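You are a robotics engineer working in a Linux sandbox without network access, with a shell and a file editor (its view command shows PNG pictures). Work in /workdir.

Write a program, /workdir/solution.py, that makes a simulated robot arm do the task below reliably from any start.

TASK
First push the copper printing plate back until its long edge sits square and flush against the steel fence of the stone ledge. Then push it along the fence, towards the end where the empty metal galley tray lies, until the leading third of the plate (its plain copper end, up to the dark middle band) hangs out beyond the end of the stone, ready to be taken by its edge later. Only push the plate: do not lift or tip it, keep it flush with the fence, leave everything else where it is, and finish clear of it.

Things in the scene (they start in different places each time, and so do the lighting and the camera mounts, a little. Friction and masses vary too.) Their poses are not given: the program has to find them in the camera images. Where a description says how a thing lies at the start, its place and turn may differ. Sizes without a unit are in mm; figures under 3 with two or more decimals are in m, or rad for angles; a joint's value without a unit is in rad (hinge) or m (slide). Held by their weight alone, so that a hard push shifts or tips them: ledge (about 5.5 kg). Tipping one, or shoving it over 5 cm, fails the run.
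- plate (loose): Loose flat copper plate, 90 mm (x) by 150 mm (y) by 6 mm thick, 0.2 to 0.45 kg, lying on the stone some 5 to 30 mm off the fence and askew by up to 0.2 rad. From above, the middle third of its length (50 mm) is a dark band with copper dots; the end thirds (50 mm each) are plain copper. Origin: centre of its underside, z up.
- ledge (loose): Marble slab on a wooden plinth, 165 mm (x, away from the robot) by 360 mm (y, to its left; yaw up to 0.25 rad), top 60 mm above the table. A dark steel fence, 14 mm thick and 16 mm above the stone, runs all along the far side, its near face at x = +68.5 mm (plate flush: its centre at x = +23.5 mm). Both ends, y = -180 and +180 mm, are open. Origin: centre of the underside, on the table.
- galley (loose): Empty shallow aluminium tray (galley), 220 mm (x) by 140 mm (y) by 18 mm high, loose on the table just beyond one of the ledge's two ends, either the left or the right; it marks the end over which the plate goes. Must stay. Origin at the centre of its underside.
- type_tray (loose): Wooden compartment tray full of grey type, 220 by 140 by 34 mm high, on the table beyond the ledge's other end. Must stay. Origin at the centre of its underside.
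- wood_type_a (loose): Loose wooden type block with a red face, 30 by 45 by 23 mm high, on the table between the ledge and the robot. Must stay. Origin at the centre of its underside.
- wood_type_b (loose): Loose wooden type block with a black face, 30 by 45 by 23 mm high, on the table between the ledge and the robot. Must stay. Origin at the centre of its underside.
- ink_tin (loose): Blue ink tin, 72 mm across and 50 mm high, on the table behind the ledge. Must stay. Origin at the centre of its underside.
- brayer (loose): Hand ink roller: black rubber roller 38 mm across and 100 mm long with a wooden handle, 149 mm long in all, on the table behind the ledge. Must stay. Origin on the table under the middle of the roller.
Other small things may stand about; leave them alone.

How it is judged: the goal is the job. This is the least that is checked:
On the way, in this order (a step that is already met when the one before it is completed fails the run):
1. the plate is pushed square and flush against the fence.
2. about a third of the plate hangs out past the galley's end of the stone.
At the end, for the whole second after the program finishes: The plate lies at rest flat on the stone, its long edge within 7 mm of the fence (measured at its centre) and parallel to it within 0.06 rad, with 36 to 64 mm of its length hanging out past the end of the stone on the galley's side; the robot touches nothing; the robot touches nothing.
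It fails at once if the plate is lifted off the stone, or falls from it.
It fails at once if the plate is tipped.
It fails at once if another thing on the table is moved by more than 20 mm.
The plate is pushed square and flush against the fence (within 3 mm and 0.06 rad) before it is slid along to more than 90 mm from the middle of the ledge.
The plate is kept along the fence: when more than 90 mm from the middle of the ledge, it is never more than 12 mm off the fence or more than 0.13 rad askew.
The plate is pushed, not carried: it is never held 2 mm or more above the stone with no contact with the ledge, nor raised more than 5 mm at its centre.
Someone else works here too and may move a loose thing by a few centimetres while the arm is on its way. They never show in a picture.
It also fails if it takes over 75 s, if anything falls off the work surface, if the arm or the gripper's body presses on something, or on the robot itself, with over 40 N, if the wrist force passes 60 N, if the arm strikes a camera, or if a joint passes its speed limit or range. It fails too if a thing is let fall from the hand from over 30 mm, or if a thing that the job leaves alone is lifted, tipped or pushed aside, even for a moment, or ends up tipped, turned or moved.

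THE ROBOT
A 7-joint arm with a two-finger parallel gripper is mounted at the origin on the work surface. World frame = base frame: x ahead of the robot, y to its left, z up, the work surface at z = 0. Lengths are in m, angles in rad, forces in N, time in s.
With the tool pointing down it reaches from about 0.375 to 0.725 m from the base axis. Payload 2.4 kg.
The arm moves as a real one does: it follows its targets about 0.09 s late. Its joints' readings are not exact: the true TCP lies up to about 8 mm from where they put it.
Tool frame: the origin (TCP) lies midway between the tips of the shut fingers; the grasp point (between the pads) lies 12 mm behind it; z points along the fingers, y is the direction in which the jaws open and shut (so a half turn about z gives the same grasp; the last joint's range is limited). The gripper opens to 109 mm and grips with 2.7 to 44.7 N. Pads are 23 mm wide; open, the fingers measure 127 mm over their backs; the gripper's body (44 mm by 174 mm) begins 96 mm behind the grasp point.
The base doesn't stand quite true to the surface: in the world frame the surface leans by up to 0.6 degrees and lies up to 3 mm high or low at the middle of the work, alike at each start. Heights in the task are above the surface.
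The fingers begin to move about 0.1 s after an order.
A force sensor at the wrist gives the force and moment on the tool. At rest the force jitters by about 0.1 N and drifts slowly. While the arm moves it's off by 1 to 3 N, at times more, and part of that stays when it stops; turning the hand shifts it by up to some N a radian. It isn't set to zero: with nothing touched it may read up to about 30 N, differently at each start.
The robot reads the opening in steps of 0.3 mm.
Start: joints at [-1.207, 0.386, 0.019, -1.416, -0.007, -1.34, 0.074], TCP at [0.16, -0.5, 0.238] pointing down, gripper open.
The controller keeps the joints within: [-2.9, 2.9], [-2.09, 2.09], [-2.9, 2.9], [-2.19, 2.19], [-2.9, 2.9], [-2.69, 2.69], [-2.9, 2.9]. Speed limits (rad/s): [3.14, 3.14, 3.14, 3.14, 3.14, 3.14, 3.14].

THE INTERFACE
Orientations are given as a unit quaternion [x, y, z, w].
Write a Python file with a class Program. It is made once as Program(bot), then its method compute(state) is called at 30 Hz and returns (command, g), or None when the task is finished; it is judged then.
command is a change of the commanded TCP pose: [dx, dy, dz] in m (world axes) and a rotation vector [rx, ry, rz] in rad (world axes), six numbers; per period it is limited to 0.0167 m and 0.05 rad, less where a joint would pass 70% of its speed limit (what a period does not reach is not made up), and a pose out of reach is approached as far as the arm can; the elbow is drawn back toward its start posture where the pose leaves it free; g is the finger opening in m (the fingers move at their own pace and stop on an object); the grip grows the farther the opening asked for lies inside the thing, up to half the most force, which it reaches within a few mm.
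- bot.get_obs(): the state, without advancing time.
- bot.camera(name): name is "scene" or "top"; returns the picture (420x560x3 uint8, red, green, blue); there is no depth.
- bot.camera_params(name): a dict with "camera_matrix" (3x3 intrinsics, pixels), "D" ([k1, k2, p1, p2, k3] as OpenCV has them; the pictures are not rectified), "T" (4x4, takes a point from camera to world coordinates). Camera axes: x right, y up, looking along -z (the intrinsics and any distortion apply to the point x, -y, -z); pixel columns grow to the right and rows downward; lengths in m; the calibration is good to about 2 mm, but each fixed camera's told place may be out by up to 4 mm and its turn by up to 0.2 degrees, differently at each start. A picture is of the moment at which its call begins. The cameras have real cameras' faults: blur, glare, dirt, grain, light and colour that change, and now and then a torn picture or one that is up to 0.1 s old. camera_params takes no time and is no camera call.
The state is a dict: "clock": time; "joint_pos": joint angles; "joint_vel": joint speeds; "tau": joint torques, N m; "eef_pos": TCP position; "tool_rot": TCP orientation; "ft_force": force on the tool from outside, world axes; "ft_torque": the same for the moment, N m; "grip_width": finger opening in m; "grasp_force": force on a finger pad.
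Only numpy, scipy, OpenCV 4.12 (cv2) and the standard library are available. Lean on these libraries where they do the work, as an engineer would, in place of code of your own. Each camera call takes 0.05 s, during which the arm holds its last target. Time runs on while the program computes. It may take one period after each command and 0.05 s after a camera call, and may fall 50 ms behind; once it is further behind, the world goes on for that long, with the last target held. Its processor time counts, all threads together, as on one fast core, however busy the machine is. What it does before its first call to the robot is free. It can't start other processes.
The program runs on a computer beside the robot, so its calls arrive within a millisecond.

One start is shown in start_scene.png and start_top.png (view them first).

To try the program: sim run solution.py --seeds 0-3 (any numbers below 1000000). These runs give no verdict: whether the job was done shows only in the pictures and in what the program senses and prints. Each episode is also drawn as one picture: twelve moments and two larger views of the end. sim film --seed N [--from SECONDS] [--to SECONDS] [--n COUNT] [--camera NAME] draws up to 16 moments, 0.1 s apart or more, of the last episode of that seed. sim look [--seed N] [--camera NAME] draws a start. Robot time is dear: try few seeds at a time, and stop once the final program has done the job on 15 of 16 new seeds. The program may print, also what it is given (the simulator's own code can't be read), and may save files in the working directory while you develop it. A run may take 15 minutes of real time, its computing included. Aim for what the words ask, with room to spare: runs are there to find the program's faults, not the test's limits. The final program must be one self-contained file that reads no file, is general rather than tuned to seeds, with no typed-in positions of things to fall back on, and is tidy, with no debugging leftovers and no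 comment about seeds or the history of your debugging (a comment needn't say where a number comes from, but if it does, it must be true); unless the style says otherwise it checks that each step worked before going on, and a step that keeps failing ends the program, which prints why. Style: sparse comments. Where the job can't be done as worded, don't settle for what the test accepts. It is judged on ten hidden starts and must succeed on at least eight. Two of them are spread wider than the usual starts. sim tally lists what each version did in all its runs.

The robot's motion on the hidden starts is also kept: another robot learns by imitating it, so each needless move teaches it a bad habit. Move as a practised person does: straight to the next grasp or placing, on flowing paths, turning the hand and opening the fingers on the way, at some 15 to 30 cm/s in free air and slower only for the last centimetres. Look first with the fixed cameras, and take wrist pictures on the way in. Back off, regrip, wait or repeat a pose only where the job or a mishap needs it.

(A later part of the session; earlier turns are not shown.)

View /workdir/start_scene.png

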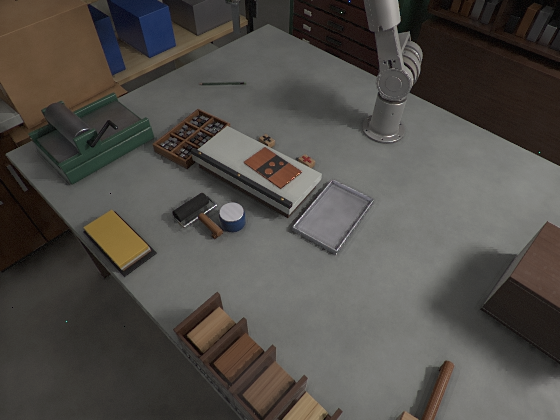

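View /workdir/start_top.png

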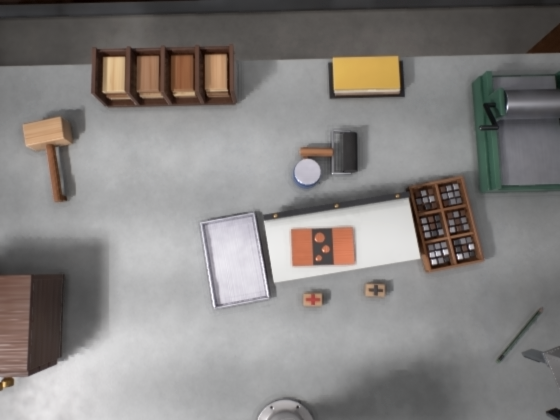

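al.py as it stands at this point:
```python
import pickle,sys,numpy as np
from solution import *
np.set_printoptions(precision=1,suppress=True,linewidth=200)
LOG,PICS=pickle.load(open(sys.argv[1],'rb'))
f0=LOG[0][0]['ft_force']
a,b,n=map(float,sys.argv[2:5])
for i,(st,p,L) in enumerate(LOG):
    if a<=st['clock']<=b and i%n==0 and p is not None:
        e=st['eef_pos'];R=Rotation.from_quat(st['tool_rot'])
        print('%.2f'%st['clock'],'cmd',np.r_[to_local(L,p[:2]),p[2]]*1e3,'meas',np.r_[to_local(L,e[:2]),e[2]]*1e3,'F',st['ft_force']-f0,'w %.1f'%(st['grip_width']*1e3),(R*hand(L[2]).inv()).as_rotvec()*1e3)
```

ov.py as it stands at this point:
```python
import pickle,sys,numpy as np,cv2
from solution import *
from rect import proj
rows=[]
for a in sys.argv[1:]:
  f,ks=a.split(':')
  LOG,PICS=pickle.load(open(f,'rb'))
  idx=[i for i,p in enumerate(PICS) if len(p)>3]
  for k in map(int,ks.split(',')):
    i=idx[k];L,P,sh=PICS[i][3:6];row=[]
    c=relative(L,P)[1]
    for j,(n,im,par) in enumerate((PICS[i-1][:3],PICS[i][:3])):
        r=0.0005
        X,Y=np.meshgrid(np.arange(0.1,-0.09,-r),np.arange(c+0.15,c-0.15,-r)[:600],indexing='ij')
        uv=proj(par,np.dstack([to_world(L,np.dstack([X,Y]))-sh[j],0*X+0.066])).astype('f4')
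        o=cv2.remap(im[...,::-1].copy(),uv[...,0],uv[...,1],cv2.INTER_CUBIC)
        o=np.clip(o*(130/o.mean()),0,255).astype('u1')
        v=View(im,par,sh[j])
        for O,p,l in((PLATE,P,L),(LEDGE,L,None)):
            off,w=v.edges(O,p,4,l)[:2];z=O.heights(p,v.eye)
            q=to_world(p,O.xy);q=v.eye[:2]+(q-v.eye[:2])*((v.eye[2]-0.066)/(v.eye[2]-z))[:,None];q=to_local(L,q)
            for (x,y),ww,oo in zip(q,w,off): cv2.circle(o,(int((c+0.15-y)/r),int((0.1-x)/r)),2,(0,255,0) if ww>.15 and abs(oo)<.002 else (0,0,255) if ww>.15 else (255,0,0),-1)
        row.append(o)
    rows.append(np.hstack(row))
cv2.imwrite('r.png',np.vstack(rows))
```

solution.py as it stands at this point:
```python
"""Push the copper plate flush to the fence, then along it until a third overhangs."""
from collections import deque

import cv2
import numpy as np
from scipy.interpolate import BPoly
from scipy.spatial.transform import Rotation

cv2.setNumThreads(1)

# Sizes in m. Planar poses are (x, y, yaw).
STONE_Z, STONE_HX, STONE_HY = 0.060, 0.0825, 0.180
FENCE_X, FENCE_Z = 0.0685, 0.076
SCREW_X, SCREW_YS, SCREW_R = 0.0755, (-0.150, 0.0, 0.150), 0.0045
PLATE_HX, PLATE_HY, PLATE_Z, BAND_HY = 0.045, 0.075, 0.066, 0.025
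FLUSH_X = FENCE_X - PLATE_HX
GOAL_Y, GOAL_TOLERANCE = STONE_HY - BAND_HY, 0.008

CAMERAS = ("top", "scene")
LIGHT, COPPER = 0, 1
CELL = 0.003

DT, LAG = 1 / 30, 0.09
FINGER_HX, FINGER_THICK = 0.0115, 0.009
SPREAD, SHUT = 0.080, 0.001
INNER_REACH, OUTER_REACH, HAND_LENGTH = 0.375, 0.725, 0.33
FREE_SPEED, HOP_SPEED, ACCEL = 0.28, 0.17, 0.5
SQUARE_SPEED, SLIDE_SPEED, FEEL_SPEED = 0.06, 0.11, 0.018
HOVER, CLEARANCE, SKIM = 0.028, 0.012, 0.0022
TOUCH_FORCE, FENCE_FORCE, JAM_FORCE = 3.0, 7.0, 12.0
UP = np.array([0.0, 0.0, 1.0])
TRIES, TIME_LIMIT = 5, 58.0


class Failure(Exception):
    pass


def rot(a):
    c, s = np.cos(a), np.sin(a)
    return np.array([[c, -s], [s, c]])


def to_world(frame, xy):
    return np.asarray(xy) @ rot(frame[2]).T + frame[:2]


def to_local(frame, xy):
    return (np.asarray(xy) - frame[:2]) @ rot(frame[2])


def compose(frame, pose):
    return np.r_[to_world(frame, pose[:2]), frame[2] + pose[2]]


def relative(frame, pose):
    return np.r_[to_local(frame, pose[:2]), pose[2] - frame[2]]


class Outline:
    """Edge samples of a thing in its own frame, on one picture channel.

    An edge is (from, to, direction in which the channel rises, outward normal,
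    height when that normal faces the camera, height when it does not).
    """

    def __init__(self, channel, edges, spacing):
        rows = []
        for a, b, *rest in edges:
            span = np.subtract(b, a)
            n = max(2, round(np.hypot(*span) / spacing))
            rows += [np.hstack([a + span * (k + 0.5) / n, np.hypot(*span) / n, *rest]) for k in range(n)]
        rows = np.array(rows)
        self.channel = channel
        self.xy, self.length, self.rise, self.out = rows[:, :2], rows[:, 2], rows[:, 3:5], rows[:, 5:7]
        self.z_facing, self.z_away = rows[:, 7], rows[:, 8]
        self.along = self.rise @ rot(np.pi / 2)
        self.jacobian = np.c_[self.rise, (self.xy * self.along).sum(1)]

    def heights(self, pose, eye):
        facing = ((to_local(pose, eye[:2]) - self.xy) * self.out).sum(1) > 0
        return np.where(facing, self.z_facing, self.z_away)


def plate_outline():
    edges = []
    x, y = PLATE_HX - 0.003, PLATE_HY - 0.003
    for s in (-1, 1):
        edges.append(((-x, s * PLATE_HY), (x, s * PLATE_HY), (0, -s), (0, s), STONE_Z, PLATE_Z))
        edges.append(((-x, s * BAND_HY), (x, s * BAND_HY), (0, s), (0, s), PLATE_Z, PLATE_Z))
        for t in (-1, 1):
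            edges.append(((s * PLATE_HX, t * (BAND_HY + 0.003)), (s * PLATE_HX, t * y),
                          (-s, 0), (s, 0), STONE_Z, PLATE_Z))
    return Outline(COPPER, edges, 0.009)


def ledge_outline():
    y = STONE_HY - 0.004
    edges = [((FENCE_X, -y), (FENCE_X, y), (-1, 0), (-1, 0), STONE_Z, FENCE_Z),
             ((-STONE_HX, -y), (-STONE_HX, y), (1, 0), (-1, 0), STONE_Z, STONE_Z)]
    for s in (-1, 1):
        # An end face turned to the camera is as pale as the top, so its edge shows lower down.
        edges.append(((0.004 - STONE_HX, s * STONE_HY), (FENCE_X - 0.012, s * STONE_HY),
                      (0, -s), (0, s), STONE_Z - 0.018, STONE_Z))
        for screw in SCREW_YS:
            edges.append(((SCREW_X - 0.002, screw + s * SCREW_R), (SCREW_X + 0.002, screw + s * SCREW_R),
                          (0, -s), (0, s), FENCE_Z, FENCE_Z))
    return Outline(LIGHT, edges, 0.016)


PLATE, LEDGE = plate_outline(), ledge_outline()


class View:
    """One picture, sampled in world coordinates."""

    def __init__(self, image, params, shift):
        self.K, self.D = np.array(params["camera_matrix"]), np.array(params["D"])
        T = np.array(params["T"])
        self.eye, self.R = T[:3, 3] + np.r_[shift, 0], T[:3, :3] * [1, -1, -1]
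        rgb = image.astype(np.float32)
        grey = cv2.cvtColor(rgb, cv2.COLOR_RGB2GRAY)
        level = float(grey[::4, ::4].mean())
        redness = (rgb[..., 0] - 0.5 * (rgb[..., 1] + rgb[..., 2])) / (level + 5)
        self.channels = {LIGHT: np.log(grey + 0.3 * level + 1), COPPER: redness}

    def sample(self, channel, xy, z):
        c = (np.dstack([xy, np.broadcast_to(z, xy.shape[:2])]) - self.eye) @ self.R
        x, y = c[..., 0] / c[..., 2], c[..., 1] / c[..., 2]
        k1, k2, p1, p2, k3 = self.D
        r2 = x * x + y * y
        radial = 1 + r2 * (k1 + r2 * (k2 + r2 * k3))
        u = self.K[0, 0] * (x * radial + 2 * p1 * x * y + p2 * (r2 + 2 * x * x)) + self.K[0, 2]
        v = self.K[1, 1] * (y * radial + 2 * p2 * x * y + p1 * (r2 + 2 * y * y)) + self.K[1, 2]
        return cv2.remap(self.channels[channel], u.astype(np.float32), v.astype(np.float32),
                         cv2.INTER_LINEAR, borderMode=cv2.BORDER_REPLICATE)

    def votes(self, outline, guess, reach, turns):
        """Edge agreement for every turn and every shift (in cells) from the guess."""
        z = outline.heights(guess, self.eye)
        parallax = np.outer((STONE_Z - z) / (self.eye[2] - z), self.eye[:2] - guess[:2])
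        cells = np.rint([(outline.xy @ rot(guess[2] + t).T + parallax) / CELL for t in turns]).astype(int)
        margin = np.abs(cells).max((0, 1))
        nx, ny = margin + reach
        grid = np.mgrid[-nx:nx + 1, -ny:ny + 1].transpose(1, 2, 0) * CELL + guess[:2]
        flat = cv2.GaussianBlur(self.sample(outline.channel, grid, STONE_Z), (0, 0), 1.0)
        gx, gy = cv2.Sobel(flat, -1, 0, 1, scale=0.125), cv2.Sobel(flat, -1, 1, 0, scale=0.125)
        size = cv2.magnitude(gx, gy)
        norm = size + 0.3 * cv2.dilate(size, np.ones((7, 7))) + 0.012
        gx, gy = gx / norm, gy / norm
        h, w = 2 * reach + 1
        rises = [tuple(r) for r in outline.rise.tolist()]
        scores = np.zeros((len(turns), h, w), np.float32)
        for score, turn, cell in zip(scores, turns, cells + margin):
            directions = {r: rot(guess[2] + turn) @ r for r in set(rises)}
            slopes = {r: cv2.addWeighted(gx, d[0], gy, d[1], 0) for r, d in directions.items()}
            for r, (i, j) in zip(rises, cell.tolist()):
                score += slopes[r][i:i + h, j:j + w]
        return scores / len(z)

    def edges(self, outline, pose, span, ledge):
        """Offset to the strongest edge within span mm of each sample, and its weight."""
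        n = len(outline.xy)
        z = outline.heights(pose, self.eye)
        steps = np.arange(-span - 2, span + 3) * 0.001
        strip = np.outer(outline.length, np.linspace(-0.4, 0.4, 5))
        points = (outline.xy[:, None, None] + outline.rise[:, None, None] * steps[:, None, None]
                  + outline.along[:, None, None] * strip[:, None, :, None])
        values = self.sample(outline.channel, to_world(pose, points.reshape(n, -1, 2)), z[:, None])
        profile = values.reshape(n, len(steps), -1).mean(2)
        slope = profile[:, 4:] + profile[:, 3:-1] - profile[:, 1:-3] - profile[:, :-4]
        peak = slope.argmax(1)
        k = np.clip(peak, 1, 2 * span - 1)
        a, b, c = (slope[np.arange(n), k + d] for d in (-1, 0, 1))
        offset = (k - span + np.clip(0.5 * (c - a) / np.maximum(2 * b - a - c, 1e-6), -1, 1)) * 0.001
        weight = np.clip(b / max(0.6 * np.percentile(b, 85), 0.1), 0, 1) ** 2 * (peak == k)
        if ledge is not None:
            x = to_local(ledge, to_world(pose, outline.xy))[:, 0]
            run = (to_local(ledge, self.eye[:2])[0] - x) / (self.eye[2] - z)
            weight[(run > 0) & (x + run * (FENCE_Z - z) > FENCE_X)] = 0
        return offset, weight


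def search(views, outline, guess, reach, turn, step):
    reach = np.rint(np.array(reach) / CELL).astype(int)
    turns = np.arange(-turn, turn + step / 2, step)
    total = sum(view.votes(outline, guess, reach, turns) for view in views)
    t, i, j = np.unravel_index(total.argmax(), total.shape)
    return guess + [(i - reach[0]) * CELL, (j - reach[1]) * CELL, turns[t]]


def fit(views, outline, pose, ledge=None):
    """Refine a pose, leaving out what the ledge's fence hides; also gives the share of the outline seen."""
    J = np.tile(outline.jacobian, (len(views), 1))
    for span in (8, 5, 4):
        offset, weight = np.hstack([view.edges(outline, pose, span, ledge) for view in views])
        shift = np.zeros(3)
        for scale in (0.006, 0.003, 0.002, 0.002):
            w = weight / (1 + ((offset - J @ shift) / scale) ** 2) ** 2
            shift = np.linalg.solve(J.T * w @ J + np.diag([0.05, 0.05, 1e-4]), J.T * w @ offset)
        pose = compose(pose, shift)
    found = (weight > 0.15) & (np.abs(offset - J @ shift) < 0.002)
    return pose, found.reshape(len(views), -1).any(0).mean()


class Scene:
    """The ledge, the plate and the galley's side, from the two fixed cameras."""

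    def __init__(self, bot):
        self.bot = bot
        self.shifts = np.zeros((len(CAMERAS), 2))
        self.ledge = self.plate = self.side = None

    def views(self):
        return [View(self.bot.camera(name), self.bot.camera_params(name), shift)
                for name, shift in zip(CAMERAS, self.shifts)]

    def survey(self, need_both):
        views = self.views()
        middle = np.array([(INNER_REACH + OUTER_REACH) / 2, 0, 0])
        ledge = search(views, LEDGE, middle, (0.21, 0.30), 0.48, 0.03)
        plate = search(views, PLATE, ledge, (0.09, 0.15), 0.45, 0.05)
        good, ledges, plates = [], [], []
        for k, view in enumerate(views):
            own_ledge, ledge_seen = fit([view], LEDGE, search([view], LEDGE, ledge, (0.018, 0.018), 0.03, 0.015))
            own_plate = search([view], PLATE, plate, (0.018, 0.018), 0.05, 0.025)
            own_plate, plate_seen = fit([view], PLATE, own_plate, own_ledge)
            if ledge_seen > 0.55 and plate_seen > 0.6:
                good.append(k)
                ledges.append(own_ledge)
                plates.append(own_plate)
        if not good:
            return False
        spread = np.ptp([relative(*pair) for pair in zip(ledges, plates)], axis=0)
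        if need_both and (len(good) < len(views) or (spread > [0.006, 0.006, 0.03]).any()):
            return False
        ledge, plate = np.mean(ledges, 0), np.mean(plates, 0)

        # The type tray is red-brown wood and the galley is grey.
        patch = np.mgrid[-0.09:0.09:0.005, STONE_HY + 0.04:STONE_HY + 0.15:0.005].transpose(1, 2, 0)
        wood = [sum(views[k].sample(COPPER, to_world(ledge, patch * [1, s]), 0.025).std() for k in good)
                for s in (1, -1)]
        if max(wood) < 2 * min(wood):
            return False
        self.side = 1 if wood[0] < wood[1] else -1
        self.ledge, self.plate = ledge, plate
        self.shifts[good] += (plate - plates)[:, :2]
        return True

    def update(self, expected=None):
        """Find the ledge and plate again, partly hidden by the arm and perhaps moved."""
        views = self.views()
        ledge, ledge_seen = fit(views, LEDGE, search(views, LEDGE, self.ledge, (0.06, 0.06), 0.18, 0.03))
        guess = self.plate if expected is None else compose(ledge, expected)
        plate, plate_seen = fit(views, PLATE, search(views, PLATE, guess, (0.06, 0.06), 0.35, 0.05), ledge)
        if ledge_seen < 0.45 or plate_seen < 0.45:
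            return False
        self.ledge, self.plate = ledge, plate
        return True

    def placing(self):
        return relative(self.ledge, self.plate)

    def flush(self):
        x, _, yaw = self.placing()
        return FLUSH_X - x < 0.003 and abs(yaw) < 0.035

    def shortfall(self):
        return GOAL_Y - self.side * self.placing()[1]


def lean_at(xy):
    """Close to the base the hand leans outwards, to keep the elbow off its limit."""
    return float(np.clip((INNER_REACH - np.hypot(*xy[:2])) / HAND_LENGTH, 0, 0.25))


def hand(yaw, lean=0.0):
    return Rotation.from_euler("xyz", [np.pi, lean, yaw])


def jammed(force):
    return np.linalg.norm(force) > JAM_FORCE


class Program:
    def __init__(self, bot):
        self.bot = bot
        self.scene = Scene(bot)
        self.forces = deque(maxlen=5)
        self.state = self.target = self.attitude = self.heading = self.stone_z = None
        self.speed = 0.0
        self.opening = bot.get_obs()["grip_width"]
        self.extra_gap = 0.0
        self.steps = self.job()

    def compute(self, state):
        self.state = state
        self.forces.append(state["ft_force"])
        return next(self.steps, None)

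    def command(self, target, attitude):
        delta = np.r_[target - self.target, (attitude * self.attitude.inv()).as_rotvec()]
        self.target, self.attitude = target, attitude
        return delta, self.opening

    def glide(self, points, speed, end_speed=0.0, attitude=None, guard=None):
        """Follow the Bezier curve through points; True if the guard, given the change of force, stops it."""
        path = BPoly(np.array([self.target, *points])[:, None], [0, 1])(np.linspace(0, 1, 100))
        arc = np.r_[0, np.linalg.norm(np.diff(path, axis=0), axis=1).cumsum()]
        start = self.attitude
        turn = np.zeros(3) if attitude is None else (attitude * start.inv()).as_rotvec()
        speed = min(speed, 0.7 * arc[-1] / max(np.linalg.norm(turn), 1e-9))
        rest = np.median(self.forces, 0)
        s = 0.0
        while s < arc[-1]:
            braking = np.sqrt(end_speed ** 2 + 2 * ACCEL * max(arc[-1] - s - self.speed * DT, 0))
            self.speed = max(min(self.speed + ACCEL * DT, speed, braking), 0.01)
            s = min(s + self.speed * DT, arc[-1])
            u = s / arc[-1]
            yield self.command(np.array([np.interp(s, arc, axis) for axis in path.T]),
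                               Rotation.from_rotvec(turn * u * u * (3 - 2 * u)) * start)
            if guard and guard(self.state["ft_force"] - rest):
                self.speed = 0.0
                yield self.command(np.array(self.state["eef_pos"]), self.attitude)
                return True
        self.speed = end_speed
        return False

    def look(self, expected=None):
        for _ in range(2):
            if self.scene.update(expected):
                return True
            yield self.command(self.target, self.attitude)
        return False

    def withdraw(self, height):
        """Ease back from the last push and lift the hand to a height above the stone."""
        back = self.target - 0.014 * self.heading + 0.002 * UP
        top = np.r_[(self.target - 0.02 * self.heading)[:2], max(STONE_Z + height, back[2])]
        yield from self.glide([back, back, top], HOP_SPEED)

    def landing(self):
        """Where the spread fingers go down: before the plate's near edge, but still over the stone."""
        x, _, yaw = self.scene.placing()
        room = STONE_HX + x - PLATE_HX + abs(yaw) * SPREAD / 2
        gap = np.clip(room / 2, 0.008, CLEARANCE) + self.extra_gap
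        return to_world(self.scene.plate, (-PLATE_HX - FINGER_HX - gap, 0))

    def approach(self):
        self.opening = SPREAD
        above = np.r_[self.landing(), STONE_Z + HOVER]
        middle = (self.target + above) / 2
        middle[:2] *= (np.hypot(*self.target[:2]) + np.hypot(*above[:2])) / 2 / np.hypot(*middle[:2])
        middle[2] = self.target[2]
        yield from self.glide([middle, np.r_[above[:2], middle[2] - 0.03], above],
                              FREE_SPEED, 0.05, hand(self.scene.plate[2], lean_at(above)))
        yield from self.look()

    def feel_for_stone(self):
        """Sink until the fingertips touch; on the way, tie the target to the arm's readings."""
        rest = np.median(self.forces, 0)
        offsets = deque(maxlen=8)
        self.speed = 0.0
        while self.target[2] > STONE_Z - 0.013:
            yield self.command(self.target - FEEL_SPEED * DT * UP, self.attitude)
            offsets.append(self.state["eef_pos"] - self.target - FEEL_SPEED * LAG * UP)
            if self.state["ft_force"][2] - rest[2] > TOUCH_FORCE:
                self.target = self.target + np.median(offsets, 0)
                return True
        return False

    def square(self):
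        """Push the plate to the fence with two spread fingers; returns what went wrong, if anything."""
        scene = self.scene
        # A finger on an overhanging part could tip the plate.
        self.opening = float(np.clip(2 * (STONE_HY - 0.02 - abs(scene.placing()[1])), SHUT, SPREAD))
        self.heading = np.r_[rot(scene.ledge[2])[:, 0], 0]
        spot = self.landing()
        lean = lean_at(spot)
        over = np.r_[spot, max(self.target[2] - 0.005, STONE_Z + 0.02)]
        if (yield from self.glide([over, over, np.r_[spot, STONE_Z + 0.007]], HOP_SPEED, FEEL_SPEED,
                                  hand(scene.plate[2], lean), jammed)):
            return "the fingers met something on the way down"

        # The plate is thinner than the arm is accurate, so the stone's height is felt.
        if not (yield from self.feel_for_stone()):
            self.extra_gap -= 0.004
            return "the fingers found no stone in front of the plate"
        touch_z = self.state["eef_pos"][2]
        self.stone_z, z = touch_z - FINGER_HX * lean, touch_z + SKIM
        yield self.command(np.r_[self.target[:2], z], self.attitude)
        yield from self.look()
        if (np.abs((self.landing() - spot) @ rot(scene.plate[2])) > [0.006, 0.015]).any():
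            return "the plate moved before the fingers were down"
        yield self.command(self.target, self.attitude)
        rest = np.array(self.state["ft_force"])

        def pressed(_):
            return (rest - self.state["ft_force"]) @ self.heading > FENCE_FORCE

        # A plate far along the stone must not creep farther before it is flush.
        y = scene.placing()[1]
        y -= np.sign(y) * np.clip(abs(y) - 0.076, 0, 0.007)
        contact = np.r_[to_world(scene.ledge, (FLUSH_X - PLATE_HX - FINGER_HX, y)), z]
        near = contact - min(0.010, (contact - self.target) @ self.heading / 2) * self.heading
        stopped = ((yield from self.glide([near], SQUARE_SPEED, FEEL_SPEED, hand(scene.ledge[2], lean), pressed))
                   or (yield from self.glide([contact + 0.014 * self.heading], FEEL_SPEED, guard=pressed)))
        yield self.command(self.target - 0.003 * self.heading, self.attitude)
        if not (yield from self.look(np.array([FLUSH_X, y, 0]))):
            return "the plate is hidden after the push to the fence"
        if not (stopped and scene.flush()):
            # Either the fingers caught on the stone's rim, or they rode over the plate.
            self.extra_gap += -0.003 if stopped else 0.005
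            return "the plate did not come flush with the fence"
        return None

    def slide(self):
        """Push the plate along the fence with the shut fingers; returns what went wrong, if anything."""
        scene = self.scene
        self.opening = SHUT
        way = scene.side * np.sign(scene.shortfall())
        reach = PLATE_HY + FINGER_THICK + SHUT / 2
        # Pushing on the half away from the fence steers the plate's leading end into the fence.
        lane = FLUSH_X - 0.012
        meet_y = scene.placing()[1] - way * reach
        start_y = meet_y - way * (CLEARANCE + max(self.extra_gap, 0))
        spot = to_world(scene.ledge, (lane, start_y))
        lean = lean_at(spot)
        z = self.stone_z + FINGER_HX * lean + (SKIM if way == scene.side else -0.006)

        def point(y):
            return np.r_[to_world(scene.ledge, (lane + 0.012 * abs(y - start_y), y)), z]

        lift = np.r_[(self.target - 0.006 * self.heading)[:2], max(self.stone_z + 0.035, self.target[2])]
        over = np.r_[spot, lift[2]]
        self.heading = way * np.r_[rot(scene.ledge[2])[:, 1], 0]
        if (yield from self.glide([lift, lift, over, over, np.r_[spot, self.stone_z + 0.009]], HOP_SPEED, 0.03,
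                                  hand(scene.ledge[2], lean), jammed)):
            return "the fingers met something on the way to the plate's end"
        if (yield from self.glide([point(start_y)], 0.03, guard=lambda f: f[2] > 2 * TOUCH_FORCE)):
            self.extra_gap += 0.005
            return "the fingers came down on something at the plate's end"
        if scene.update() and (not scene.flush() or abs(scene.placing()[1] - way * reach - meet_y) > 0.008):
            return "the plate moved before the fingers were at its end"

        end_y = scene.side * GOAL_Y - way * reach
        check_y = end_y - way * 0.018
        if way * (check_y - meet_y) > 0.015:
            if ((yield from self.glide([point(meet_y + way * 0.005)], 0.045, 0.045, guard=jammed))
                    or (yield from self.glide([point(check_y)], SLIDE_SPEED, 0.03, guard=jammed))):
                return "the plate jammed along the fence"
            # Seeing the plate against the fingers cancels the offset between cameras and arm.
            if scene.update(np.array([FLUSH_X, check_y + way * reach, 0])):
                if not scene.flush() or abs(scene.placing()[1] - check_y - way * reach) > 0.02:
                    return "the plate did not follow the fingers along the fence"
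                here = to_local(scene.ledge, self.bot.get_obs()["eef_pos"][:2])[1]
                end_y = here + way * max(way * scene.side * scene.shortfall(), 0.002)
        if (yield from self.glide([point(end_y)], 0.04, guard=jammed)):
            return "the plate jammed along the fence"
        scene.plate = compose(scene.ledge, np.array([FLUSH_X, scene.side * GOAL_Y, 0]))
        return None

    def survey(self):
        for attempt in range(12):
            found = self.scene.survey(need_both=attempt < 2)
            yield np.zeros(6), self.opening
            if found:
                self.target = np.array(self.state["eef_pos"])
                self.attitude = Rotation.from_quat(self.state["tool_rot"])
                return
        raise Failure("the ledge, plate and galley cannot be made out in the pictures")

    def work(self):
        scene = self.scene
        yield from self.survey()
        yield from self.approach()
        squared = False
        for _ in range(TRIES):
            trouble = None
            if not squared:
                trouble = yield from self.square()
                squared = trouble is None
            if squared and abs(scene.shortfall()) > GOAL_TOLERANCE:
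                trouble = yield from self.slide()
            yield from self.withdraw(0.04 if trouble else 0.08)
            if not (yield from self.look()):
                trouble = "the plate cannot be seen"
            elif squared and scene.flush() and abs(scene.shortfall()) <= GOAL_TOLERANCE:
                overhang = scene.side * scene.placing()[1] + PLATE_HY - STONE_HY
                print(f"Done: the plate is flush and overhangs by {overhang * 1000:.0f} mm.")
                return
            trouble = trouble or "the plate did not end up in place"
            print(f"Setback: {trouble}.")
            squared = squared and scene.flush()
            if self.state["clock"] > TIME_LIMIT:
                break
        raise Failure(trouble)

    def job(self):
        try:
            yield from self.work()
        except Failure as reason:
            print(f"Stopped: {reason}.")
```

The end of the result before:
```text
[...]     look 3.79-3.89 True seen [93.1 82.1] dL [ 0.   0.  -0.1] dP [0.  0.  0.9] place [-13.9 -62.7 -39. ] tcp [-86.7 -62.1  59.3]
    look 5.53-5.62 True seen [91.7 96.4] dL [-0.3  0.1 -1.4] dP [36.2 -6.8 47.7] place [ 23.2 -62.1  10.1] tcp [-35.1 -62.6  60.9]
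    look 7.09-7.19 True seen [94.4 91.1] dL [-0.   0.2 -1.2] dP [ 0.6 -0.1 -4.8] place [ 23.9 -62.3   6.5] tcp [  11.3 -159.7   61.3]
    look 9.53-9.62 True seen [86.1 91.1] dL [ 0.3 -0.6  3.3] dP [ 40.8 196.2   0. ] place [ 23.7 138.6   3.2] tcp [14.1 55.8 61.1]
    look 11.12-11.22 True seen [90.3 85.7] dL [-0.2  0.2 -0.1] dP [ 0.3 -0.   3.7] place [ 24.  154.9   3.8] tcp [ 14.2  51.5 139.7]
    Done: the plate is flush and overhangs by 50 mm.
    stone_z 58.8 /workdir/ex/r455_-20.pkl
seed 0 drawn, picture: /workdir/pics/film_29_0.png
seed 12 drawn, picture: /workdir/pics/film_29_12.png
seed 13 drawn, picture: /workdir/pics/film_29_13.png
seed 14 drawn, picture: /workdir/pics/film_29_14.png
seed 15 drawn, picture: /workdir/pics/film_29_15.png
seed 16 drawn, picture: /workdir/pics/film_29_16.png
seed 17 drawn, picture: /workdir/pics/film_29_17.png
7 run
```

```bash
cd /workdir; python3 al.py ex/r438_-38.pkl 3.7 11 2; python3 ov.py ex/r438_-38.pkl:4,5 ex/r510_74.pkl:0,2
```

View /workdir/r.png

```text
3.72 cmd [-72.9  13.7  58. ] meas [-76.2  12.6  62.5] F [ 0.5 -0.5 -0.1] w 80.1 [ -5.3  22.5 -20.2]
3.78 cmd [-72.9  13.7  56.8] meas [-76.2  12.7  61.3] F [ 1.  -0.5  0.2] w 80.1 [ -5.3  22.4 -20.1]
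3.85 cmd [-72.9  13.7  55.6] meas [-76.1  12.7  60.1] F [ 0.4 -0.6 -0.3] w 80.1 [ -5.3  22.3 -20. ]
3.92 cmd [-76.2  12.7  61.2] meas [-76.1  12.7  59. ] F [ 0.3 -0.9  5.7] w 80.1 [ -5.2  22.3 -19.9]
4.08 cmd [-75.6  12.7  61.2] meas [-77.3  12.9  59.6] F [ 0.5 -0.7 -0.1] w 80.1 [ -5.1  26.2 -20.9]
4.15 cmd [-72.8  12.7  61.2] meas [-77.2  12.8  60. ] F [ 0.6 -0.6 -0.4] w 80.1 [ -5.1  26.  -21. ]
4.22 cmd [-68.8  12.7  61.2] meas [-75.9  12.7  61. ] F [ 0.3 -0.4 -0.1] w 80.1 [ -5.5  25.6 -20.9]
4.28 cmd [-64.8  12.7  61.2] meas [-72.8  12.6  61.6] F [ 0.2 -1.1 -0.1] w 80.1 [ -5.6  24.9 -20. ]
4.35 cmd [-60.8  12.7  61.2] meas [-67.5  12.6  61.8] F [ 0.4 -0.7 -0.2] w 80.1 [ -5.4  20.9 -17.9]
4.42 cmd [-56.8  12.7  61.2] meas [-62.8  12.6  61.8] F [ 0.7 -1.3  0.5] w 80.1 [ -5.2  19.4 -15.1]
4.48 cmd [-52.8  12.7  61.2] meas [-60.8  12.6  61.7] F [-1.1 -1.6  1.3] w 80.1 [ -5.8  25.2 -15.4]
4.55 cmd [-48.8  12.7  61.2] meas [-56.4  12.6  61.6] F [ 0.1 -1.3  1. ] w 80.1 [-5.6 24.1 -7.3]
4.62 cmd [-45.3  12.7  61.2] meas [-52.   12.7  61.6] F [-0.2 -1.   0.5] w 80.1 [-5.5 23.4 -5.2]
4.68 cmd [-43.5  12.7  61.2] meas [-47.9  12.7  61.5] F [ 0.1 -0.6  0.5] w 80.1 [-5.5 22.9 -3.7]
4.75 cmd [-42.4  12.7  61.2] meas [-44.8  12.7  61.5] F [ 0.1 -0.8  0.3] w 80.1 [-5.4 22.3 -3. ]
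4.82 cmd [-41.2  12.7  61.2] meas [-43.3  12.7  61.4] F [ 0.1 -1.   0.8] w 80.1 [-5.4 22.6 -3. ]
4.88 cmd [-40.   12.7  61.2] meas [-42.1  12.7  61.4] F [ 0.  -0.7  0.7] w 80.1 [-5.4 22.8 -3.2]
4.95 cmd [-38.8  12.7  61.2] meas [-40.9  12.7  61.4] F [ 0.  -0.9  0.5] w 80.1 [-5.4 22.6 -3.3]
5.02 cmd [-37.6  12.7  61.2] meas [-39.6  12.7  61.4] F [-0.1 -0.9  0.5] w 80.1 [-5.4 22.5 -3.4]
5.08 cmd [-36.4  12.7  61.2] meas [-38.4  12.7  61.4] F [-0.  -1.   0.6] w 80.1 [-5.4 22.3 -3.5]
5.15 cmd [-35.2  12.7  61.2] meas [-37.1  12.7  61.4] F [ 0.5 -0.7  0.7] w 80.1 [-5.4 22.3 -3.6]
5.22 cmd [-34.   12.7  61.2] meas [-35.9  12.7  61.4] F [-0.1 -0.9  0.5] w 80.1 [-5.4 22.2 -3.6]
5.28 cmd [-32.8  12.7  61.2] meas [-35.2  12.6  61.4] F [-1.4 -0.8  2. ] w 80.1 [-5.6 23.6 -2.6]
5.35 cmd [-31.6  12.7  61.2] meas [-35.2  12.6  61.3] F [-3.7 -1.   4.7] w 80.1 [-5.8 26.2 -2.8]
5.42 cmd [-30.4  12.7  61.2] meas [-35.2  12.6  61.3] F [-6.1 -0.8  7.3] w 80.1 [-5.9 28.8 -2.9]
5.48 cmd [-38.1  12.6  61.3] meas [-35.1  12.6  61.3] F [-7.8 -0.2 10. ] w 80.1 [-6.  31.2 -2.9]
5.65 cmd [-38.1  12.7  62.9] meas [-35.1  12.7  61. ] F [ 0.4 -0.7  0. ] w 80.1 [-5.2 20.4 -4.5]
5.72 cmd [-38.8  12.8  66.8] meas [-35.   12.7  61.5] F [ 0.7 -0.7 -0.5] w 80.1 [-5.  18.5 -4.4]
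5.78 cmd [-39.6  13.2  72.8] meas [-36.6  12.8  63.5] F [ 1.3 -0.2 -0.9] w 75.1 [-5.  20.  -4.7]
5.85 cmd [-39.4  16.1  80.5] meas [-39.2  13.   67.7] F [ 0.8 -0.1 -0.3] w 66.4 [-5.3 23.2 -4.8]
5.92 cmd [-36.1  23.9  86.5] meas [-40.2  13.9  74.5] F [ 0.4 -1.2 -0.1] w 56.9 [-5.7 23.5 -4.6]
5.98 cmd [-31.1  33.7  89.4] meas [-39.6  17.7  82. ] F [-0.3 -0.4  1.3] w 47.2 [-6.3 23.6 -7.1]
6.05 cmd [-25.8  43.6  90.9] meas [-35.5  24.2  87.4] F [ 0.9 -1.7  1.4] w 37.4 [ -7.2  19.3 -11.9]
6.12 cmd [-20.4  53.5  91.6] meas [-30.3  34.5  90.2] F [ 1.6 -1.3 -0.5] w 27.6 [ -6.1  16.3 -12.7]
6.18 cmd [-14.9  63.4  91.8] meas [-23.7  47.1  92.4] F [1.5 0.2 0.6] w 17.9 [-3.7  9.9 -6.1]
6.25 cmd [-9.4 73.3 91.7] meas [-17.2  58.3  93.5] F [ 1.4 -1.   0.5] w 8.1 [-2.4  3.6 -1.5]
6.32 cmd [-3.8 83.2 91. ] meas [-12.1  67.8  93.8] F [ 0.4 -0.6 -0.2] w 2.8 [-2.   1.1 -1.4]
6.38 cmd [ 1.7 93.  89.5] meas [-6.8 77.5 93.5] F [ 1.2 -1.1  0.2] w 1.4 [-1.6 -1.4 -3. ]
6.45 cmd [  6.8 102.   86.7] meas [-1.5 87.2 92.7] F [ 1.1 -1.2  0.2] w 1.1 [-1.3 -3.4 -4.4]
6.52 cmd [ 10.2 108.   81.7] meas [ 3.6 96.9 90.8] F [ 1.2 -0.8 -0.2] w 1.1 [-1.  -5.  -5.3]
6.58 cmd [ 11.3 110.   75.6] meas [  8.9 106.1  87.3] F [ 1.7  1.  -0. ] w 1.1 [ 0.6 -8.6 -2.4]
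6.65 cmd [ 11.5 110.3  71. ] meas [ 11.5 110.8  81.7] F [ 0.5 -0.5 -0.4] w 1.1 [ 0.  -8.  -0.6]
6.72 cmd [ 11.5 110.3  68.3] meas [ 13.6 112.7  76.3] F [ 1.3 -0.8 -0.6] w 1.1 [ 0.6 -9.7 -0.1]
6.78 cmd [ 11.5 110.3  66.7] meas [ 13.3 112.1  71.9] F [ 1.1 -1.  -0.4] w 1.1 [-0.7 -7.9 -1.3]
6.85 cmd [ 11.5 110.3  64.7] meas [ 12.6 111.   69.2] F [ 0.7 -1.1  0. ] w 1.1 [-2.3 -5.9 -2.7]
6.92 cmd [ 11.5 110.3  62.7] meas [ 11.8 110.   67. ] F [ 0.5 -0.7 -0.2] w 1.1 [-2.9 -3.6 -4.4]
6.98 cmd [ 11.5 110.3  61.4] meas [ 11.7 109.3  64.8] F [ 0.9 -1.1 -0. ] w 1.1 [-2.8 -3.5 -6.1]
7.05 cmd [ 11.5 110.3  60.9] meas [ 11.7 108.5  62.8] F [ 1.2 -1.5  0.1] w 1.1 [-2.7 -3.4 -7.9]
7.22 cmd [ 11.8 109.   60.9] meas [ 12.  109.5  61.2] F [ 0.8 -0.7 -0. ] w 1.1 [-2.4 -3.7 -7.8]
7.28 cmd [ 11.8 106.   60.9] meas [ 12.  109.6  61.2] F [ 0.9 -0.7  0.1] w 1.1 [-2.3 -3.9 -5.8]
7.35 cmd [ 11.7 103.   60.9] meas [ 11.8 109.3  61.2] F [ 0.8 -0.9  0.2] w 1.1 [-2.3 -3.8 -1.6]
7.42 cmd [ 11.7 100.   60.9] meas [ 11.8 108.   61.1] F [ 0.5 -0.5  0.3] w 1.1 [-1.8 -3.9  2.5]
7.48 cmd [11.7 97.  60.9] meas [ 11.9 104.3  61. ] F [ 0.8 -0.6  0.7] w 1.1 [-2.2 -4.3  1.8]
7.55 cmd [11.7 94.  60.9] meas [ 11.6 101.   61. ] F [ 0.7 -0.1  1.3] w 1.1 [-1.9 -3.8 -3.2]
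7.62 cmd [11.7 91.2 60.9] meas [11.4 97.7 60.9] F [ 0.3 -0.4  0.9] w 1.1 [-2.  -3.5 -1.2]
7.68 cmd [11.8 85.5 60.9] meas [11.2 94.5 60.8] F [0.4 0.6 0.8] w 1.1 [-2.2 -3.2 -1.7]
7.75 cmd [11.9 78.1 60.9] meas [11.2 90.6 60.7] F [0.6 0.7 1.5] w 1.1 [-1.6 -3.1 -0.3]
7.82 cmd [12.  70.8 60.9] meas [11.4 84.  60.7] F [0.9 0.9 0.3] w 1.1 [-1.9 -3.4 -1. ]
7.88 cmd [12.1 63.5 60.9] meas [11.5 76.2 60.7] F [ 0.8  0.5 -0.2] w 1.1 [-2.4 -3.4 -2.7]
7.95 cmd [12.1 56.1 60.9] meas [11.6 68.5 60.8] F [ 1.  -0.6 -0.4] w 1.1 [-2.6 -3.3 -3.9]
8.02 cmd [12.2 48.8 60.9] meas [11.7 61.  60.8] F [ 1.1 -0.5 -0.4] w 1.1 [-2.5 -3.1 -4.5]
8.08 cmd [12.3 41.5 60.9] meas [11.8 53.6 60.9] F [ 0.3 -0.4 -0.6] w 1.1 [-2.5 -2.7 -4.9]
8.15 cmd [12.4 34.1 60.9] meas [11.9 46.3 60.9] F [ 0.9  0.1 -0.2] w 1.1 [-2.4 -2.9 -5. ]
8.22 cmd [12.5 26.8 60.9] meas [12.2 39.  61. ] F [ 0.6 -0.1 -0.7] w 1.1 [-2.3 -3.2 -5. ]
8.28 cmd [12.6 19.5 60.9] meas [12.4 31.7 61. ] F [ 0.3  0.3 -0.8] w 1.1 [-2.3 -3.4 -5. ]
8.35 cmd [12.7 12.1 60.9] meas [12.5 24.4 61. ] F [ 0.2  0.2 -0.7] w 1.1 [-2.3 -3.6 -5. ]
8.42 cmd [12.8  4.8 60.9] meas [12.7 17.2 61.1] F [ 0.9  0.3 -0.3] w 1.1 [-2.2 -3.7 -4.9]
8.48 cmd [12.9 -2.5 60.9] meas [12.8  9.9 61.1] F [ 0.4 -0.2 -0.6] w 1.1 [-2.2 -3.8 -4.9]
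8.55 cmd [12.9 -9.9 60.9] meas [12.9  2.5 61.1] F [ 0.7  0.5 -0.9] w 1.1 [-2.2 -3.9 -4.9]
8.62 cmd [ 13.  -17.2  60.9] meas [13.  -4.8 61.1] F [ 0.7 -0.  -0.2] w 1.1 [-2.2 -3.9 -4.9]
8.68 cmd [ 13.1 -24.5  60.9] meas [ 13.2 -12.1  61.1] F [ 1.  -0.   0.1] w 1.1 [-2.2 -4.  -4.8]
8.75 cmd [ 13.2 -31.9  60.9] meas [ 13.3 -19.4  61.1] F [ 0.2 -0.7  0.3] w 1.1 [-2.2 -4.  -4.8]
8.82 cmd [ 13.3 -39.2  60.9] meas [ 13.4 -26.7  61.1] F [-0.1 -0.3 -0.3] w 1.1 [-2.2 -4.  -4.8]
8.88 cmd [ 13.4 -45.5  60.9] meas [ 13.4 -34.1  61.1] F [ 0.1 -0.3  0.1] w 1.1 [-2.2 -4.  -4.8]
8.95 cmd [ 13.4 -49.7  60.9] meas [ 13.5 -41.3  61.1] F [-0.4 -0.4 -0.6] w 1.1 [-2.4 -4.2 -5.2]
9.02 cmd [ 13.4 -52.1  60.9] meas [ 13.4 -47.7  61.1] F [ 1.  -0.2 -0. ] w 1.1 [-2.4 -4.3 -7.3]
9.08 cmd [ 13.4 -54.7  60.9] meas [ 12.6 -54.2  61.2] F [ 0.1 -2.3  0.3] w 1.1 [-3.5 -4.1 -7.6]
9.25 cmd [ 13.4 -57.4  60.9] meas [ 13.  -55.3  61.2] F [ 0.3 -0.5  0. ] w 1.1 [-2.5 -4.  -5.4]
9.32 cmd [ 13.5 -60.1  60.9] meas [ 13.6 -55.5  61.2] F [ 0.6 -0.9 -0.1] w 1.1 [-2.4 -4.1 -1.5]
9.38 cmd [ 13.5 -62.7  60.9] meas [ 14.2 -55.9  61.1] F [0.5 1.5 0.5] w 1.1 [-1.1 -3.9  2.5]
9.45 cmd [ 13.6 -64.8  60.9] meas [ 14.4 -58.9  61.1] F [0.5 0.3 0.6] w 1.1 [-1.5 -4.3  2.1]
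9.52 cmd [ 13.6 -65.7  60.9] meas [ 14.4 -61.7  61.1] F [ 0.8 -0.6  0.4] w 1.1 [-1.8 -4.3  1.7]
9.58 cmd [ 13.6 -65.3  60.9] meas [ 14.2 -64.1  61.1] F [ 0.5 -0.2  0.5] w 1.1 [-2.2 -4.2  0.5]
9.65 cmd [ 13.6 -62.5  61.4] meas [ 13.9 -65.5  61.1] F [ 1.  -0.1  0.2] w 1.1 [-2.2 -4.3 -1.8]
9.72 cmd [ 13.6 -57.9  63.1] meas [ 13.6 -66.3  61.1] F [ 1.2 -0.4  0.3] w 1.1 [-2.2 -4.1 -5.6]
9.78 cmd [ 13.6 -53.8  68.9] meas [ 13.9 -64.5  61.5] F [ 0.7 -1.2  0.3] w 1.1 [-3.2 -4.1 -9.2]
9.85 cmd [ 13.6 -51.6  78.1] meas [ 14.8 -59.6  64.1] F [ 1.8 -0.4 -0.1] w 1.1 [-2.8 -5.7 -8.6]
9.92 cmd [ 13.6 -50.2  89.2] meas [ 12.2 -54.   70.3] F [ 1.2 -0.7 -0.6] w 1.1 [-1.2  1.4 -5.6]
9.98 cmd [ 13.6 -49.  100.5] meas [ 12.2 -49.7  79.9] F [ 0.7 -0.6 -0.1] w 1.1 [-0.6  2.3 -1.8]
10.05 cmd [ 13.6 -48.1 111.7] meas [ 12.9 -48.1  91.1] F [ 0.2 -0.4 -0.2] w 1.1 [-0.6  0.3  0.3]
10.12 cmd [ 13.6 -47.3 121.2] meas [ 13.2 -47.3 102.5] F [ 0.7 -0.7  0.4] w 1.1 [-0.8 -0.8 -0.2]
10.18 cmd [ 13.6 -46.7 128.7] meas [ 13.3 -46.3 113.2] F [ 1.2 -0.2 -0.5] w 1.1 [-0.9 -1.3 -0. ]
10.25 cmd [ 13.6 -46.3 134.1] meas [ 13.4 -45.4 122.2] F [ 1.3 -0.2  0.5] w 1.1 [-0.9 -1.5  0.4]
10.32 cmd [ 13.6 -46.  137.5] meas [ 13.4 -44.9 129.2] F [ 0.  -0.8  0.3] w 1.1 [-1.  -1.5  0.4]
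10.38 cmd [ 13.6 -45.9 139.2] meas [ 13.3 -44.8 134.3] F [ 0.6 -1.1  0.4] w 1.1 [-1.2 -1.6  0.2]
10.45 cmd [ 13.6 -45.8 139.9] meas [ 13.4 -44.9 137.5] F [ 0.7 -0.7  0.4] w 1.1 [-1.5 -2.1 -0.3]
10.52 cmd [ 13.6 -45.8 140. ] meas [ 13.4 -45.  139. ] F [ 0.8 -0.9  0.5] w 1.1 [-1.7 -2.4 -1.1]
```

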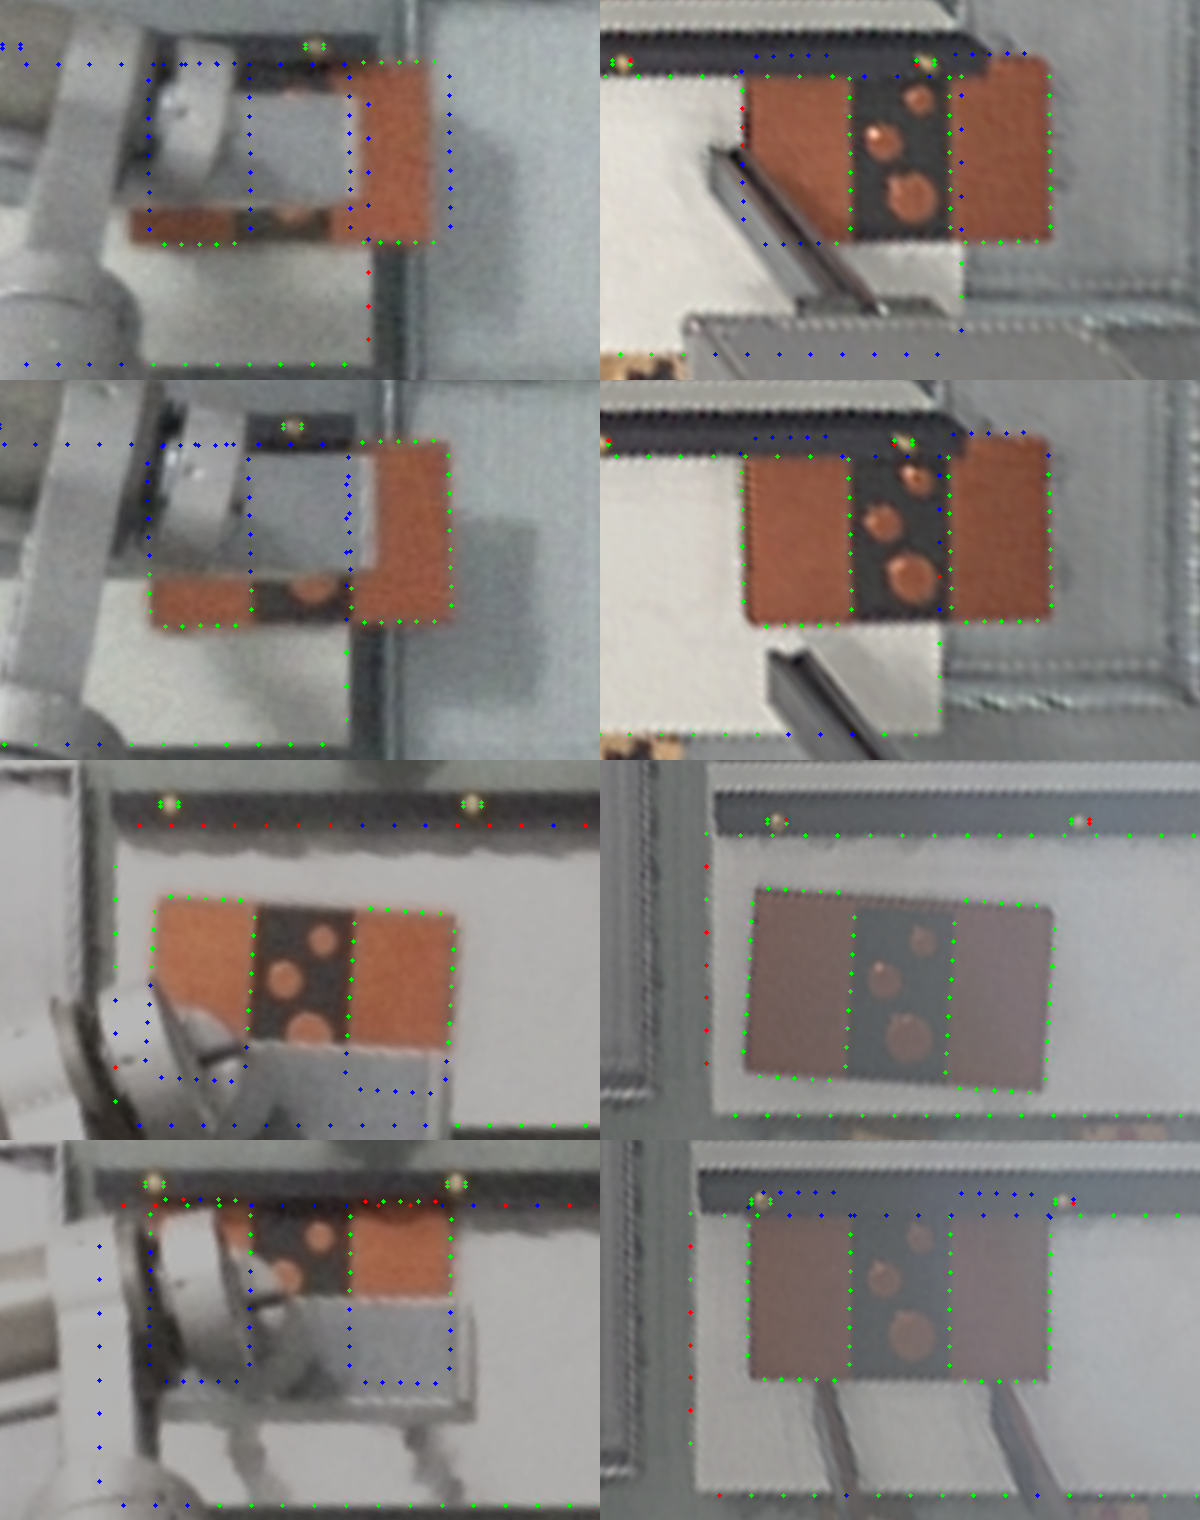

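```bash
cd /workdir; python3 - <<'E'
s=open('solution.py').read()
def R(a,b):
    global s
    assert s.count(a)==1,a
    s=s.replace(a,b)
R('''        # Pushing on the half away from the fence steers the plate's leading end into the fence.
        lane = FLUSH_X - 0.012
        meet_y = scene.placing()[1] - way * reach
        start_y = meet_y - way * (CLEARANCE + max(self.extra_gap, 0))
        spot = to_world(scene.ledge, (lane, start_y))
        lean = lean_at(spot)
        z = self.stone_z + FINGER_HX * lean + (SKIM if way == scene.side else -0.006)

        def point(y):
            return np.r_[to_world(scene.ledge, (lane + 0.012 * abs(y - start_y), y)), z]
''','''        meet_y = scene.placing()[1] - way * reach
        start_y = meet_y - way * (CLEARANCE + max(self.extra_gap, 0))
        end_y = scene.side * GOAL_Y - way * reach
        # Pushing off centre holds the leading end to the fence; slanting inwards holds the trailing end.
        lane, slant = FLUSH_X - 0.022, min(0.016 / abs(end_y - start_y), 0.15)
        spot = to_world(scene.ledge, (lane, start_y))
        lean = lean_at(spot)
        z = self.stone_z + FINGER_HX * lean + (SKIM if way == scene.side else -0.006)

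        def point(y):
            return np.r_[to_world(scene.ledge, (lane + slant * abs(y - start_y), y)), z]
''')
R('''        end_y = scene.side * GOAL_Y - way * reach
        check_y = end_y - way * 0.018
        if way * (check_y - meet_y) > 0.015:
            if ((yield from self.glide([point(meet_y + way * 0.005)], 0.045, 0.045, guard=jammed))
                    or (yield from self.glide([point(check_y)], SLIDE_SPEED, 0.03, guard=jammed))):
                return "the plate jammed along the fence"
''','''        check_y = end_y - way * 0.015
        if way * (check_y - meet_y) > 0.015:
            for y, speed in ((meet_y + way * 0.005, EASY_SPEED), (check_y - way * 0.007, SLIDE_SPEED),
                             (check_y, EASY_SPEED)):
                if (yield from self.glide([point(y)], speed, EASY_SPEED, guard=jammed)):
                    return "the plate jammed along the fence"
''')
R("[point(end_y)], 0.04,","[point(end_y)], EASY_SPEED,")
R('''HOP_SPEED, 0.03,
                                  hand(scene.ledge[2], lean), jammed)):''','''HOP_SPEED,
                                  EASY_SPEED, hand(scene.ledge[2], lean), jammed)):''')
R("[point(start_y)], 0.03,","[point(start_y)], EASY_SPEED,")
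R("SQUARE_SPEED, SLIDE_SPEED, FEEL_SPEED = 0.06, 0.11, 0.018","SQUARE_SPEED, SLIDE_SPEED, EASY_SPEED, FEEL_SPEED = 0.06, 0.12, 0.04, 0.018")
R('''        yield self.command(self.target - 0.003 * self.heading, self.attitude)
        if not (yield from self.look(np.array([FLUSH_X, y, 0]))):
            return "the plate is hidden after the push to the fence"
''','''        felt_flush = stopped and abs((self.target - contact) @ self.heading) < 0.007
        yield self.command(self.target - 0.003 * self.heading, self.attitude)
        if not (yield from self.look(np.array([FLUSH_X, y, 0]))):
            if not felt_flush:
                return "the plate is hidden after the push to the fence"
            scene.plate = compose(scene.ledge, np.array([FLUSH_X, y, 0]))
''')
R('''    def landing(self):''','''    def inspect(self):
        """Look at the plate; only if the arm hides it, swing aside first."""
        if (yield from self.look()):
            return True
        aside = np.r_[to_world(self.scene.ledge, (0, -0.2 * np.sign(self.scene.placing()[1]))), STONE_Z + 0.16]
        yield from self.glide([np.r_[self.target[:2], aside[2]], aside], FREE_SPEED)
        return (yield from self.look())

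    def landing(self):''')
R('''            if not (yield from self.look()):
                trouble = "the plate cannot be seen"
            elif squared''','''            if not (yield from self.inspect()):
                raise Failure("the plate can no longer be found in the pictures")
            if squared''')
R('''        aside = np.r_[to_world(self.scene.ledge, (0, -0.2 * np.sign(self.scene.placing()[1]))), STONE_Z + 0.16]
        yield from self.glide([np.r_[self.target[:2], aside[2]], aside], FREE_SPEED)
        return (yield from self.look())
''','''        aside = np.r_[to_world(self.scene.ledge, (0, -0.2 * np.sign(self.scene.placing()[1]))), STONE_Z + 0.16]
        yield from self.glide([np.r_[self.target[:2], aside[2]], aside], FREE_SPEED)
        return (yield from self.look(tries=6))
''')
R('''    def look(self, expected=None):
        for _ in range(2):''','''    def look(self, expected=None, tries=2):
        for _ in range(tries):''')
open('solution.py','w').write(s)
E
cat solution.py hooks.py > dev.py
# fault injection A: wrong first estimate (as if moved), strong lean, then an overshoot to push back
cat dev.py > faultA.py; cat >> faultA.py <<'E'
INNER_REACH=0.50
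_Q=Program
class Program(_Q):
    n=0
    def survey(s):
        yield from super().survey()
        s.scene.plate=s.scene.plate+[-0.02,0.035,0.12]; s.scene.ledge=s.scene.ledge+[0.02,-0.03,0.06]
    def slide(s):
        global GOAL_Y
        s.n+=1
        GOAL_Y=0.167 if s.n==1 else 0.155
        r=yield from super().slide()
        GOAL_Y=0.155
        return r
E
# fault injection B: land on top of the plate first, and lose sight of it for a while
cat dev.py > faultB.py; cat >> faultB.py <<'E'
_Q=Program;_u=Scene.update;BL=[0]
def u2(s,e=None):
    if BL[0]>0: BL[0]-=1; s.views(); print('blind'); return False
    return _u(s,e)
Scene.update=u2
class Program(_Q):
    n=0
    def survey(s):
        yield from super().survey()
        s.extra_gap=-0.019
    def withdraw(s,h):
        yield from super().withdraw(h)
        s.n+=1
        if s.n==1: BL[0]=2; s.extra_gap+=0.012
E
sim run faultA.py --seeds 13; sim run faultB.py --seeds 20
```

```text
seed 13: ran (16.41 s, 0.17 s of it while the program computed)
  peaks (forces smoothed over 0.04 s; joint_speed as a share of its limit): {'wrist_N': 10.85, 'joint_speed': 0.18}
  printed:
    survey 0.25 -1 [438.2 -38.4 122.4] [ -3.6  12.8 -21.1] [ 162.4 -498.8  235.9]
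    look 2.88-2.98 True seen [100.   82.1] dL [-19.4  30.  -62.7] dP [  19.5  -35.  -119.8] place [ -4.7  12.9 -18.2] tcp [-86.8  43.6  91.6]
    look 4.12-4.22 True seen [95.8 96.4] dL [-0.   0.1  0.8] dP [ 0.7  0.  -4. ] place [ -4.   12.7 -23. ] tcp [-76.3  13.2  61.6]
    look 5.75-5.85 True seen [87.5 82.1] dL [-0.1  0.1  0.1] dP [27.4  5.1 21.7] place [23.9 14.4 -1.3] tcp [-35.7  12.3  62.9]
    look 7.18-7.28 True seen [86.1 85.7] dL [-0.2 -0.5  1.1] dP [-0.3 -0.1  1.9] place [23.8 14.8 -0.6] tcp [  2.  109.3  63.1]
    look 9.38-9.48 True seen [84.7 75. ] dL [ 0.1  1.  -2.2] dP [  20.1 -168.2    3. ] place [  23.5 -155.5    4.6] tcp [ 16.3 -67.   62.8]
    look 10.72-10.82 True seen [87.5 85.7] dL [ 0.  -0.1  0.7] dP [ 0.6 -3.5  9.6] place [  23.5 -170.5    8.9] tcp [ 16.8 -58.  139.7]
    Setback: the plate did not end up in place.
    look 13.08-13.18 True seen [91.7 96.4] dL [-0.2 -0.3 -1. ] dP [-0.  -0.1 -1.3] place [  23.8 -170.3    8.6] tcp [   1.7 -266.8   52.4]
    look 14.95-15.05 True seen [ 91.7 100. ] dL [-0.   0.1 -0.3] dP [ 0.6 -3.8 13.2] place [  23.7 -158.9   13.5] tcp [   5.1 -259.9  139.6]
    Done: the plate is flush and overhangs by 54 mm.
    stone_z 58.3 /workdir/ex/r438_-38.pkl
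seed 13 drawn, picture: /workdir/pics/film_30_13.png
1 run
seed 20: ran (19.37 s, 0.07 s of it while the program computed)
  peaks (forces smoothed over 0.04 s; joint_speed as a share of its limit): {'wrist_N': 12.52, 'joint_speed': 0.18}
  printed:
    survey 0.21 1 [486.9 -70.2  96.8] [ -6.   42.9 -18.7] [ 162.4 -498.8  235.9]
    look 2.84-2.94 True seen [98.6 85.7] dL [ 0.3  0.1 -0.6] dP [-1.  -0.  -0.6] place [ -7.3  42.9 -18.7] tcp [-58.6  44.4  91.9]
    look 3.71-3.81 True seen [94.4 82.1] dL [0.  0.1 0.1] dP [-0.2 -0.   3.7] place [ -7.6  42.8 -15.1] tcp [-59.8  42.5  65. ]
    look 5.64-5.74 True seen [100.   83.9] dL [-0.  -0.  -0.9] dP [ 2.   0.  -5.9] place [ -5.7  42.7 -20.1] tcp [-19.5  43.7  66.6]
    blind
    blind
    look 8.41-8.51 True seen [100. 100.] dL [-0.1 -0.   1. ] dP [-1.2  0.   2.5] place [ -6.7  42.8 -18.6] tcp [   0.4 -198.8  220.6]
    Setback: the plate did not come flush with the fence.
    look 11.61-11.71 True seen [90.3 82.1] dL [ 0.2  0.1 -0.7] dP [-0.7 -0.1  0.1] place [ -7.5  42.8 -17.7] tcp [-73.5  44.5  59. ]
    look 13.18-13.28 True seen [94.4 98.2] dL [-0.2 -0.2  1.3] dP [30.9  2.6 20.3] place [23.7 42.6  1.3] tcp [-34.4  43.4  60.4]
    look 14.64-14.74 True seen [83.3 92.9] dL [-0.2  0.3 -1.7] dP [-0.1  0.  -1.1] place [23.7 42.4  1.9] tcp [  1.6 -53.8  61.4]
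    look 16.27-16.38 True seen [80.6 91.1] dL [ 0.2 -1.3  2.4] dP [-8.4 87.7  8.5] place [ 23.9 131.7   8. ] tcp [16.  56.4 61.1]
    look 17.98-18.07 True seen [81.9 91.1] dL [ 0.2 -0.1 -1.2] dP [0.2 2.2 7.2] place [ 23.6 157.3   8.4] tcp [ 18.3  60.2 139.7]
    Done: the plate is flush and overhangs by 52 mm.
    stone_z 58.8 /workdir/ex/r486_-70.pkl
seed 20 drawn, picture: /workdir/pics/film_31_20.png
1 run
```

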